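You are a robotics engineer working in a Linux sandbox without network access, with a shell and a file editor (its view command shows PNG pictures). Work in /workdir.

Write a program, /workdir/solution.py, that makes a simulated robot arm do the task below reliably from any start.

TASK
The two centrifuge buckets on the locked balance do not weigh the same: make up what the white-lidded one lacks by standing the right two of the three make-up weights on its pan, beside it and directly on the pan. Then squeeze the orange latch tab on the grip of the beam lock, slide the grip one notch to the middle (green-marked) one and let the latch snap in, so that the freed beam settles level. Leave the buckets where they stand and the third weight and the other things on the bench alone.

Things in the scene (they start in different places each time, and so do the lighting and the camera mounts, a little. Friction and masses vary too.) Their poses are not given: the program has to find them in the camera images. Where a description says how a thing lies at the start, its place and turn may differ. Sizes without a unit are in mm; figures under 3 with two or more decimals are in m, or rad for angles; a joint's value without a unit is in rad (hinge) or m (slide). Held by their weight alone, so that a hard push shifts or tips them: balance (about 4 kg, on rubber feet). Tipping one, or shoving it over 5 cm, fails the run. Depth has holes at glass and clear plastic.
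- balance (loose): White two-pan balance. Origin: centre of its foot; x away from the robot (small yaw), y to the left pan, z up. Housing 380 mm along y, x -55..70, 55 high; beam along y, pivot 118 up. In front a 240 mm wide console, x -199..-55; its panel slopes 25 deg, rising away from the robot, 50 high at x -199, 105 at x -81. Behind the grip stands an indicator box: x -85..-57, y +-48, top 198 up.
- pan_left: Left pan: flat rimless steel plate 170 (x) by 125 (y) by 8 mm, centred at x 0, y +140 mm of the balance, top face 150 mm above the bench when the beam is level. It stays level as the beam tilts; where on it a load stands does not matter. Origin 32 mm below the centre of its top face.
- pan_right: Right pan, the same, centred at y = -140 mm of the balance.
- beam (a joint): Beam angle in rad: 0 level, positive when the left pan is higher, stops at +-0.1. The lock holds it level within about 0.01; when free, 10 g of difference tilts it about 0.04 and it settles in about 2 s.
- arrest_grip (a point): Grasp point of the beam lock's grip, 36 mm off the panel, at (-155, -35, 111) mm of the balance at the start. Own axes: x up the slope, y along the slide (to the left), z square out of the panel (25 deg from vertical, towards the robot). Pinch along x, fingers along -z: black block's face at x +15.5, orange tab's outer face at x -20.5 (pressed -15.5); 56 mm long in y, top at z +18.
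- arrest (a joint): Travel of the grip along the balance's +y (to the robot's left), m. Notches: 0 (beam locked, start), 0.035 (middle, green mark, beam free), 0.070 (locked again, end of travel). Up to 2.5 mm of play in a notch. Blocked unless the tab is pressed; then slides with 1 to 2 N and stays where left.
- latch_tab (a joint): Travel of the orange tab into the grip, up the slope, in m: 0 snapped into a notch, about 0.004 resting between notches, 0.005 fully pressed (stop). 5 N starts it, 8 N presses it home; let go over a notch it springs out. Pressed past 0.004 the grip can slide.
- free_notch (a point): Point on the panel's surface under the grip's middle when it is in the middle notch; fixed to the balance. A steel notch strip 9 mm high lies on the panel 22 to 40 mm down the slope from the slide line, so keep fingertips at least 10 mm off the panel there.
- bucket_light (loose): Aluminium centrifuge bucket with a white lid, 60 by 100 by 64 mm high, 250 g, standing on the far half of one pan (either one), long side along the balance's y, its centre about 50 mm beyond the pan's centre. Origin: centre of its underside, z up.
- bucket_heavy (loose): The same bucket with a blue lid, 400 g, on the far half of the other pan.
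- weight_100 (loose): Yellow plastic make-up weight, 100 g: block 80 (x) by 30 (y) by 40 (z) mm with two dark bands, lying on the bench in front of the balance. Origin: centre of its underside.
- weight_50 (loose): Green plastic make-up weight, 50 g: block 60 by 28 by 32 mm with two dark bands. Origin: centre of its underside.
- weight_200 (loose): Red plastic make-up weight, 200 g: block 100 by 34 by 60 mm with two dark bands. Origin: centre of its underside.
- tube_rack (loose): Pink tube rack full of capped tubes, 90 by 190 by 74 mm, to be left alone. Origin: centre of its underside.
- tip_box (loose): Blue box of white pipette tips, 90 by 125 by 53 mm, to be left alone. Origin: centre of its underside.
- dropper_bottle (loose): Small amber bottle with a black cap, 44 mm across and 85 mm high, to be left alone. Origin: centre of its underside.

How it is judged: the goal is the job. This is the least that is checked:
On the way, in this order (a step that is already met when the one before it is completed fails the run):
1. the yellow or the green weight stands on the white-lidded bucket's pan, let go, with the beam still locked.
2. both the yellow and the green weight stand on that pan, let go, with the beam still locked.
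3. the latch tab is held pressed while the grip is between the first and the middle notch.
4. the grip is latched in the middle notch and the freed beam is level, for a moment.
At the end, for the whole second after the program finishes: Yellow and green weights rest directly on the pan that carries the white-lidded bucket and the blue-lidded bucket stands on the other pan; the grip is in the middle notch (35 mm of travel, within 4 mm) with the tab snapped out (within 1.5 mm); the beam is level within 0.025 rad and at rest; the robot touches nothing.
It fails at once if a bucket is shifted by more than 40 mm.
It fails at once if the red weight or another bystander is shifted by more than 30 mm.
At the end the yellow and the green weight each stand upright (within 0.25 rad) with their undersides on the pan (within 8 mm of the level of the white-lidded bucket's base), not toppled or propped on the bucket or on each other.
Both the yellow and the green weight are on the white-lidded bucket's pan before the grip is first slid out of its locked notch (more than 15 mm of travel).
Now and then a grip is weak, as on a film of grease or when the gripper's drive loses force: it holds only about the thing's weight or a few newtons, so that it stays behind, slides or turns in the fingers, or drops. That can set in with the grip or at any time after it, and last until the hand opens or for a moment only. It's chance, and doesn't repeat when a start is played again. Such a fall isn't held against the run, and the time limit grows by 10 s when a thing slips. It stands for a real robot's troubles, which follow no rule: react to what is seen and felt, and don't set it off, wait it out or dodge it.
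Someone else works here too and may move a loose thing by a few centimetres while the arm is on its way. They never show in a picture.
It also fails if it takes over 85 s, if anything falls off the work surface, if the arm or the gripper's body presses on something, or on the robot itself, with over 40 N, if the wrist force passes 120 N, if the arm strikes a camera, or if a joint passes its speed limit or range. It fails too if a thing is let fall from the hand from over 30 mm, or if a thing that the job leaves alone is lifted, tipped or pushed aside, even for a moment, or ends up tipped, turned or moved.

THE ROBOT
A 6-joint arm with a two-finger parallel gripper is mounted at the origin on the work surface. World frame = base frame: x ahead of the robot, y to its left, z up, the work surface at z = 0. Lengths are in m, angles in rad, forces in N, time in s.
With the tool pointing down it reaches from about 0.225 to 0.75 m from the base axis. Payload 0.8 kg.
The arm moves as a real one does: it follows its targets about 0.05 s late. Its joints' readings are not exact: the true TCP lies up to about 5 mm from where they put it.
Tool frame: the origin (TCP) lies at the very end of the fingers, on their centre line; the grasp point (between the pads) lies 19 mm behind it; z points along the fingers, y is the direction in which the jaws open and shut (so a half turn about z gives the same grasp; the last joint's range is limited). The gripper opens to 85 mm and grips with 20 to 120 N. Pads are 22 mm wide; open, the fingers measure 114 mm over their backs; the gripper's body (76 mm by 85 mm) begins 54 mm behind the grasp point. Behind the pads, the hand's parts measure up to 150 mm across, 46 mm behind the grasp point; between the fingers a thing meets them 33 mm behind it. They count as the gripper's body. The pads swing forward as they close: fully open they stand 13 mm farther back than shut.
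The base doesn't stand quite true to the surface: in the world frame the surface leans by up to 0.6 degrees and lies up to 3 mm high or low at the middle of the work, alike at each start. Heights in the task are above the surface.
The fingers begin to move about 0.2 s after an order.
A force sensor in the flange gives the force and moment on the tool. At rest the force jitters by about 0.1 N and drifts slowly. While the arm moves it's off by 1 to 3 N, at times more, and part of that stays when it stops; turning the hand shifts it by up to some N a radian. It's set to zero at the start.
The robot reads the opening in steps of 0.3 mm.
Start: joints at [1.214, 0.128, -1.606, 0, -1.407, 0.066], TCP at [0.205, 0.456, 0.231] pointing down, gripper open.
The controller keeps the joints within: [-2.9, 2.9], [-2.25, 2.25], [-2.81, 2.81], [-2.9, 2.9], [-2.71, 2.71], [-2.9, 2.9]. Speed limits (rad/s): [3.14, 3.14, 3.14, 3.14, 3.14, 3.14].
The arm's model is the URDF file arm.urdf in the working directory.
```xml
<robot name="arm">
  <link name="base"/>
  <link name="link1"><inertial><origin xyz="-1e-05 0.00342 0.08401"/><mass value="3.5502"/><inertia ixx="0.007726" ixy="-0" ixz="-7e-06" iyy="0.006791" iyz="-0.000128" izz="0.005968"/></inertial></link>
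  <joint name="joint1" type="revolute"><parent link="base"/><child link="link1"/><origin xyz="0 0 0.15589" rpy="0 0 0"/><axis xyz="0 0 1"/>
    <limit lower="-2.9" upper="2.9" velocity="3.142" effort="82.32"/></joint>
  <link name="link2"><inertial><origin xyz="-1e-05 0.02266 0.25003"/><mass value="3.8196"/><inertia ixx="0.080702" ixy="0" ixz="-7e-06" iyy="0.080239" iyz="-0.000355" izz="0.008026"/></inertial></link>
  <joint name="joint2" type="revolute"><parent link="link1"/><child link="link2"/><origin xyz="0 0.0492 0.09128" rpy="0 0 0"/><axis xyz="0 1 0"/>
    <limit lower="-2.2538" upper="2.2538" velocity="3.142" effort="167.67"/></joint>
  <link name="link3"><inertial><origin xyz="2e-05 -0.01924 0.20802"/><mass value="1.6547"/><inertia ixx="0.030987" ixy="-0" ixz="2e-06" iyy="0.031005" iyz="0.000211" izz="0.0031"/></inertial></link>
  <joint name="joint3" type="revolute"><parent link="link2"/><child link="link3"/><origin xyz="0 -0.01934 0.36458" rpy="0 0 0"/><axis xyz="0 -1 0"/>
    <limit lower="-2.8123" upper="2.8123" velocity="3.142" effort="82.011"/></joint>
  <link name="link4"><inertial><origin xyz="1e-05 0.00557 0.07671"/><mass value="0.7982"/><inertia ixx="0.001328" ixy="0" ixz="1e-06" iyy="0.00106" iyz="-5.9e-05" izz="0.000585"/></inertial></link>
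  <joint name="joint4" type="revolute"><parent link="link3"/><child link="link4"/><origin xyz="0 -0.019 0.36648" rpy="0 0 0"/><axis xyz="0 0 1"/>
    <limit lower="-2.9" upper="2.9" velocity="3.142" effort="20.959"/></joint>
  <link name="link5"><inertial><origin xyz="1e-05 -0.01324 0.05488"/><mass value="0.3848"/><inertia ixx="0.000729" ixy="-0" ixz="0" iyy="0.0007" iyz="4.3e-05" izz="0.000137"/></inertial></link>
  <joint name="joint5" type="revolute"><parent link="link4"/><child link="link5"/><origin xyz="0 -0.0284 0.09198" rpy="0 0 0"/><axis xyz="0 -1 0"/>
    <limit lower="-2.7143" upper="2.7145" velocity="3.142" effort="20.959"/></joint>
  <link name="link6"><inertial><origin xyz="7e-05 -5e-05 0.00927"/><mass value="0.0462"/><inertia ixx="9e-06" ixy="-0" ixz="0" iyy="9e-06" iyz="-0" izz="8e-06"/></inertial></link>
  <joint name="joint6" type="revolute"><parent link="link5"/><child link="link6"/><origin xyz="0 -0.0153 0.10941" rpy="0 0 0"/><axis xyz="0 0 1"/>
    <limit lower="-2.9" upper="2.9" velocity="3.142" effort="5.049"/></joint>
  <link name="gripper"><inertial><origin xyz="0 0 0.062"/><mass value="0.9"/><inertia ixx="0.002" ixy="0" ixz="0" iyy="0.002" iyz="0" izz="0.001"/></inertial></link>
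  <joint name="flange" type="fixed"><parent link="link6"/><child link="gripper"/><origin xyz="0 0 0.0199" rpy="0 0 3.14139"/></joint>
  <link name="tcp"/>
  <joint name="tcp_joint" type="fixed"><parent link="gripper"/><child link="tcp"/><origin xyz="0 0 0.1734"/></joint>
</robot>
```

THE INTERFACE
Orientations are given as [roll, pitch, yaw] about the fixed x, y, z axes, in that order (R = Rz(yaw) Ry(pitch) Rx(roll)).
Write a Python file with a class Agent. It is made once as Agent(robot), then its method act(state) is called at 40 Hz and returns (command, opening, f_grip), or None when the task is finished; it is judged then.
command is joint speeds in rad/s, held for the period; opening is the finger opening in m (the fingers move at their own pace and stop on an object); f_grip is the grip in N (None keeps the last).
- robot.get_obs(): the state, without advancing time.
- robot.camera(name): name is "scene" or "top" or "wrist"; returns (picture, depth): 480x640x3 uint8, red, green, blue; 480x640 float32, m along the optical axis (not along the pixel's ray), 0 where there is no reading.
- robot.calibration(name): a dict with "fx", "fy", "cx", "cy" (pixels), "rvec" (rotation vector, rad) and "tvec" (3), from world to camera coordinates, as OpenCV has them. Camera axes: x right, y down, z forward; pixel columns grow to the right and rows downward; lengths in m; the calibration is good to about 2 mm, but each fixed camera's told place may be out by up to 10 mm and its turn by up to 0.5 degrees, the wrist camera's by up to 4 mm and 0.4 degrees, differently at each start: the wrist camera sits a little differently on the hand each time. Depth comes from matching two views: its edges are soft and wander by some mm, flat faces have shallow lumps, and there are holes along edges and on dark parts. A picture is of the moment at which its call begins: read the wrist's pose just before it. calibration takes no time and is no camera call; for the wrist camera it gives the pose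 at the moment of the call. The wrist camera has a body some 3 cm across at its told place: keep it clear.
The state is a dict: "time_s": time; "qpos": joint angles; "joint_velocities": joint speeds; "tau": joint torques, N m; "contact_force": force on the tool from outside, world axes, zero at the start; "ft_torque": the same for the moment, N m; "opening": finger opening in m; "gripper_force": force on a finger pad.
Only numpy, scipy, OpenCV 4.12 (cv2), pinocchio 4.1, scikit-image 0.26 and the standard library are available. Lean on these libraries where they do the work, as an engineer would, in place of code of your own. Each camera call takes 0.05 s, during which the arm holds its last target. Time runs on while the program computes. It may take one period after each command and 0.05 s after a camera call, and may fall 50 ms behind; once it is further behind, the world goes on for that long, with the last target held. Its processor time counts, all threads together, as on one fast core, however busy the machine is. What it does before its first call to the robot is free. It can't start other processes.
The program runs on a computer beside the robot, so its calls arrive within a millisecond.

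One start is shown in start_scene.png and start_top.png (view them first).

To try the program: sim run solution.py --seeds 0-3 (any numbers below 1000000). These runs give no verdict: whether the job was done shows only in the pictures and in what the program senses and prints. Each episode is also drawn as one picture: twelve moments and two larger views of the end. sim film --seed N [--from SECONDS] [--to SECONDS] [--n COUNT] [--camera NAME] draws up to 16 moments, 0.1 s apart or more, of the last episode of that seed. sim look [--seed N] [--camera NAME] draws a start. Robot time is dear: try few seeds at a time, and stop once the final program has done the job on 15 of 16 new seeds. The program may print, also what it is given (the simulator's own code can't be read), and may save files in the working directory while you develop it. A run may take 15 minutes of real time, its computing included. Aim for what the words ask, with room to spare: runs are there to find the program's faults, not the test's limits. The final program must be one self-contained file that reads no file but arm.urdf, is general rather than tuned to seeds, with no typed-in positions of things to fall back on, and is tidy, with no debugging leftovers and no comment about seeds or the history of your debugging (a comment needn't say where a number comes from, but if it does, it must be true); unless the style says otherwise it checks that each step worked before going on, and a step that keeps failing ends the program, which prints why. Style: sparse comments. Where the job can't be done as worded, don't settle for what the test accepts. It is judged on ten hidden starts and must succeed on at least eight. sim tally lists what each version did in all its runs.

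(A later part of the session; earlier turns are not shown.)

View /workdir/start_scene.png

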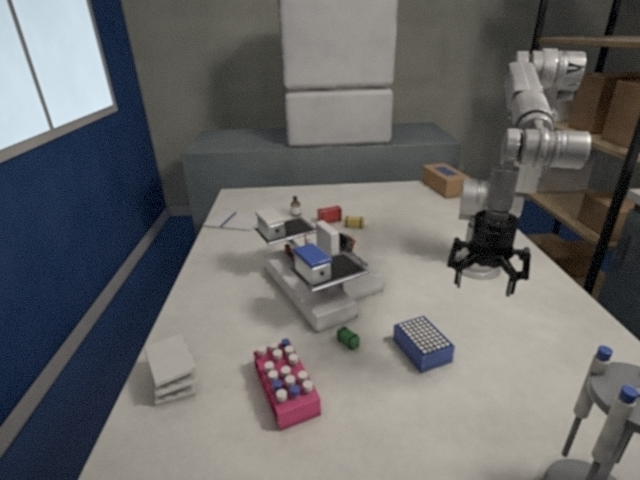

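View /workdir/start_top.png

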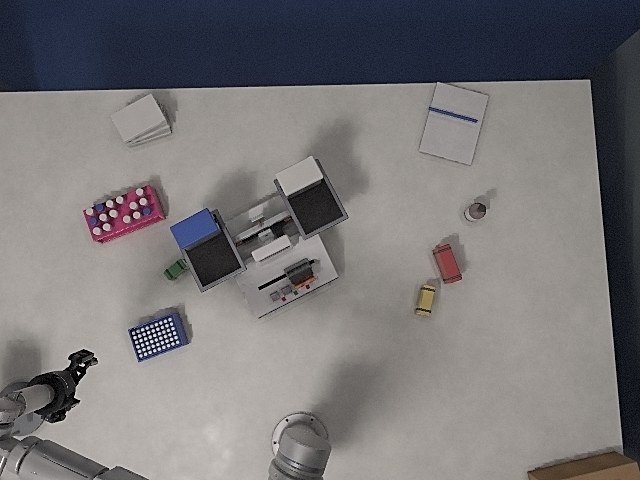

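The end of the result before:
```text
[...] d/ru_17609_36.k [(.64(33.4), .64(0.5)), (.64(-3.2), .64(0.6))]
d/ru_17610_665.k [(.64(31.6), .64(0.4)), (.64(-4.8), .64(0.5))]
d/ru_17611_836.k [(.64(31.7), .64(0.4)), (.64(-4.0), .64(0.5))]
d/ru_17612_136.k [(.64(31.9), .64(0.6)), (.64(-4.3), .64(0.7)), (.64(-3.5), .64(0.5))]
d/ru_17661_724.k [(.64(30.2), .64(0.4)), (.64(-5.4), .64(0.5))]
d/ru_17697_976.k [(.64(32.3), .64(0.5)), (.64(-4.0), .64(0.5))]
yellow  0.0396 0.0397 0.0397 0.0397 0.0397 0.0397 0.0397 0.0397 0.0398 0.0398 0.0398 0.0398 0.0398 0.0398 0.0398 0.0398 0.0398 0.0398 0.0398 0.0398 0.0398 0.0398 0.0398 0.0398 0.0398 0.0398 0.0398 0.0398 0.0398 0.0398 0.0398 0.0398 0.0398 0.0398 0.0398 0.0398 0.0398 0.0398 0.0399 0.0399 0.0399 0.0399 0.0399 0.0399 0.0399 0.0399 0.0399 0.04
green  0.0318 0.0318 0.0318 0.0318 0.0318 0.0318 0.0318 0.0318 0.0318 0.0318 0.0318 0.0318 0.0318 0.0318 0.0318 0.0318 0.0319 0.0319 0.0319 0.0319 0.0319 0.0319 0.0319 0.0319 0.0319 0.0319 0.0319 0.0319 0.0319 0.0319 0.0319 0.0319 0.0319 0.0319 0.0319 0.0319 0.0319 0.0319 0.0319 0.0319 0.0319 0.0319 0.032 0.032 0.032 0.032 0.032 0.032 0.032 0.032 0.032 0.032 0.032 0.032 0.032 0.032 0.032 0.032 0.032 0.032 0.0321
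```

```bash
cd /workdir; cat > inj.py <<'E'

_B = Agent
class Agent(_B):
    done = 0; until = -1; last = None
    def act(s, st):
        out = super().act(st)
        if out is None: return None
        p = s.arm.tool.translation; v = 0 if s.last is None else np.hypot(*(p - s.last)[:2]) / DT; s.last = p
        if s.held is not None and s.hold.purpose == "load" and v > 0.45 and len(s.placed) >= s.done and st["time_s"] < 40:
            s.done = len(s.placed) + 1; s.until = st["time_s"] + 0.25; s.mark = st["time_s"]; print("DROP", st["time_s"], to_local(s.balance, p))
        if s.until > 0 and st["time_s"] > s.until and s.held is not None:
            s.held, s.fell_from, s.until = None, p, -1
        if st["time_s"] < s.until: return out[0], 0.05, out[2]
        return out
E
cat dev.py inj.py > devi.py; sim run devi.py --seeds 5-8 > o.txt; grep -v 'standing\|drawn\|width\|touch\|expected\|to_mark\|held' o.txt | cut -c1-200
```

```text
seed 5: ran (34.49 s, 1.02 s of it while the program computed)
  peaks (forces smoothed over 0.04 s; joint_speed as a share of its limit): {'wrist_N': 8.04, 'joint_speed': 0.72}
  printed:
      2.5 s  the white lid is on the right pan
       [3.88] hold load [0.4714 0.2079 0.0315] [0.0576 0.026 ] tilt [ 0.  0. -1.] gap 0.02 [ 0.      0.     -0.0248]
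       [4.92] hold load [0.4717 0.2084 0.0317] [0.0578 0.0263] tilt [ 0.  0. -1.] gap 0.02 [ 0.      0.     -0.0248]
     13.8 s  the green weight stands on the pan
       [14.96] hold load [ 0.426  -0.3593  0.0384] [0.0762 0.0282] tilt [ 0.  0. -1.] gap 0.02 [ 0.     0.    -0.033]
       [15.98] hold load [ 0.4271 -0.3596  0.0385] [0.0775 0.0279] tilt [ 0.  0. -1.] gap 0.02 [ 0.     0.    -0.033]
     23.3 s  the yellow weight stands on the pan
     26.2 s  the grip is 35.0 mm from the middle notch, its tab 0.4 mm in
     30.7 s  the grip is -0.5 mm from the middle notch, its tab 0.3 mm in
     33.1 s  done: the beam is free and rests at -0.001 rad
    /workdir/data/run_18078_545.pkl
seed 6: ran (35.89 s, 1.67 s of it while the program computed)
  peaks (forces smoothed over 0.04 s; joint_speed as a share of its limit): {'wrist_N': 9.43, 'joint_speed': 0.74}
  printed:
      3.0 s  the white lid is on the right pan
       [4.06] hold load [ 0.369  -0.2403  0.0351] [0.0581 0.0257] tilt [ 0.  0. -1.] gap 0.02 [ 0.      0.     -0.0248]
       [5.16] hold load [ 0.3697 -0.2417  0.0357] [0.0581 0.026 ] tilt [ 0.  0. -1.] gap 0.02 [ 0.      0.     -0.0248]
     12.1 s  the green weight stands on the pan
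       [13.63] hold load [0.4241 0.2239 0.0437] [0.076  0.0276] tilt [ 0.  0. -1.] gap 0.02 [ 0.     0.    -0.033]
       [14.68] hold load [0.425  0.225  0.0444] [0.0776 0.0286] tilt [ 0.  0. -1.] gap 0.02 [ 0.     0.    -0.033]
     23.7 s  the yellow weight stands on the pan
     27.1 s  the grip is 35.0 mm from the middle notch, its tab 0.5 mm in
     31.6 s  the grip is -1.3 mm from the middle notch, its tab 0.4 mm in
     34.5 s  done: the beam is free and rests at -0.001 rad
    /workdir/data/run_18076_36.pkl
seed 7: ran (46.88 s, 1.52 s of it while the program computed)
  peaks (forces smoothed over 0.04 s; joint_speed as a share of its limit): {'wrist_N': 7.75, 'joint_speed': 0.74}
  printed:
      2.9 s  the white lid is on the left pan
       [4.16] hold load [ 0.4636 -0.3228  0.0321] [0.0571 0.0257] tilt [ 0.  0. -1.] gap 0.02 [ 0.      0.     -0.0248]
       [5.21] hold load [ 0.4646 -0.3236  0.0327] [0.0583 0.0268] tilt [ 0.  0. -1.] gap 0.02 [ 0.      0.     -0.0248]
    DROP 9.7583 [-0.289  -0.0438  0.2533]
     11.4 s  loading the pan: the green weight fell on the way
       [13.11] hold load [0.3124 0.0349 0.034 ] [0.0564 0.0258] tilt [ 0.  0. -1.] gap 0.02 [ 0.      0.     -0.0248]
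       [14.23] hold load [0.3129 0.0363 0.0347] [0.0586 0.0261] tilt [ 0.  0. -1.] gap 0.02 [ 0.      0.     -0.0248]
     23.1 s  the green weight stands on the pan
       [26.43] hold load [0.4537 0.183  0.0414] [0.0771 0.0269] tilt [ 0.  0. -1.] gap 0.02 [ 0.     0.    -0.033]
       [27.46] hold load [0.4533 0.1842 0.042 ] [0.0779 0.028 ] tilt [ 0.  0. -1.] gap 0.02 [ 0.     0.    -0.033]
     35.3 s  the yellow weight stands on the pan
     38.4 s  the grip is 35.0 mm from the middle notch, its tab 0.5 mm in
     42.9 s  the grip is -1.0 mm from the middle notch, its tab 0.5 mm in
     45.5 s  done: the beam is free and rests at 0.001 rad
    /workdir/data/run_18092_678.pkl
seed 8: stopped at 85.00 s: out of time (85.0 s, 0.98 s of it while the program computed)
  peaks (forces smoothed over 0.04 s; joint_speed as a share of its limit): {'wrist_N': 12.42, 'joint_speed': 0.74}; upsets: ['weight_100 was moved 16 mm at 4.6 s']
  printed:
      2.5 s  the white lid is on the right pan
       [3.97] hold load [ 0.454  -0.3716  0.0325] [0.0572 0.0258] tilt [ 0.  0. -1.] gap 0.02 [ 0.      0.     -0.0248]
       [5.02] hold load [ 0.4554 -0.3728  0.0328] [0.0588 0.0266] tilt [ 0.  0. -1.] gap 0.02 [ 0.      0.     -0.0248]
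      7.6 s  loading the pan: the grip on the green weight gave
       [9.43] hold load [ 0.4543 -0.3713  0.0328] [0.0558 0.0253] tilt [ 0.2571  0.     -0.9664] gap 0.02 [-0.0015  0.     -0.0218]
       [10.50] hold load [ 0.4549 -0.3722  0.033 ] [0.0571 0.027 ] tilt [ 0.2571  0.     -0.9664] gap 0.02 [-0.0015  0.     -0.0218]
     18.1 s  the green weight stands on the pan
       [19.20] hold load [ 0.3803 -0.2662  0.0411] [0.0767 0.0275] tilt [ 0.  0. -1.] gap 0.02 [ 0.     0.    -0.033]
       [20.27] hold load [ 0.3816 -0.2659  0.0416] [0.0777 0.0284] tilt [ 0.  0. -1.] gap 0.02 [ 0.     0.    -0.033]
    DROP 24.1 [-0.1975 -0.2297  0.254 ]
     24.9 s  loading the pan: the yellow weight fell on the way
       [26.93] hold move [ 0.2229 -0.3951  0.0323] [0.0765 0.0375] tilt [ 0.  0. -1.] gap 0.02 [ 0.     0.    -0.024]
       [28.30] hold move [ 0.224  -0.395   0.0328] [0.0778 0.0378] tilt [ 0.  0. -1.] gap 0.02 [ 0.     0.    -0.024]
     31.2 s  the yellow weight has to be moved first
       [37.00] hold tip [ 0.2654 -0.3375  0.032 ] [0.0767 0.0369] tilt [ 0.7071 -0.     -0.7071] gap -0.0082 [-0.0073 -0.     -0.0223]
       [37.00] hold move [ 0.2654 -0.3375  0.032 ] [0.0767 0.0369] tilt [ 0.  0. -1.] gap 0.0175 [ 0.     0.    -0.024]
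       [38.35] hold tip [ 0.267  -0.3374  0.0324] [0.0779 0.0376] tilt [-0.7071  0.     -0.7071] gap -0.0092 [-0.0073  0.     -0.0223]
       [38.35] hold move [ 0.267  -0.3374  0.0324] [0.0779 0.0376] tilt [ 0.  0. -1.] gap 0.0166 [ 0.     0.    -0.024]
     41.3 s  the yellow weight has to be moved first
       [48.91] hold tip [ 0.353  -0.2442  0.0314] [0.0767 0.0378] tilt [ 0.7071 -0.     -0.7071] gap 0.02 [-0.0073  0.     -0.0223]
       [52.83] hold tip [ 0.355  -0.2423  0.0332] [0.0767 0.0393] tilt [ 0.7071 -0.     -0.7071] gap 0.02 [-0.0073  0.     -0.0223]
       [59.31] hold tip [ 0.3546 -0.2424  0.0337] [0.0768 0.0384] tilt [ 0.7071 -0.     -0.7071] gap 0.02 [-0.0073  0.     -0.0223]
     63.8 s  the yellow weight has to be stood up first
       [72.11] hold load [ 0.3302 -0.1436  0.0416] [0.0765 0.0276] tilt [ 0.  0. -1.] gap 0.02 [ 0.     0.    -0.033]
       [73.16] hold load [ 0.3313 -0.1429  0.0421] [0.0776 0.0282] tilt [ 0.  0. -1.] gap 0.02 [ 0.     0.    -0.033]
     80.7 s  the yellow weight stands on the pan
     83.9 s  the grip is 35.0 mm from the middle notch, its tab 0.5 mm in
4 run
```

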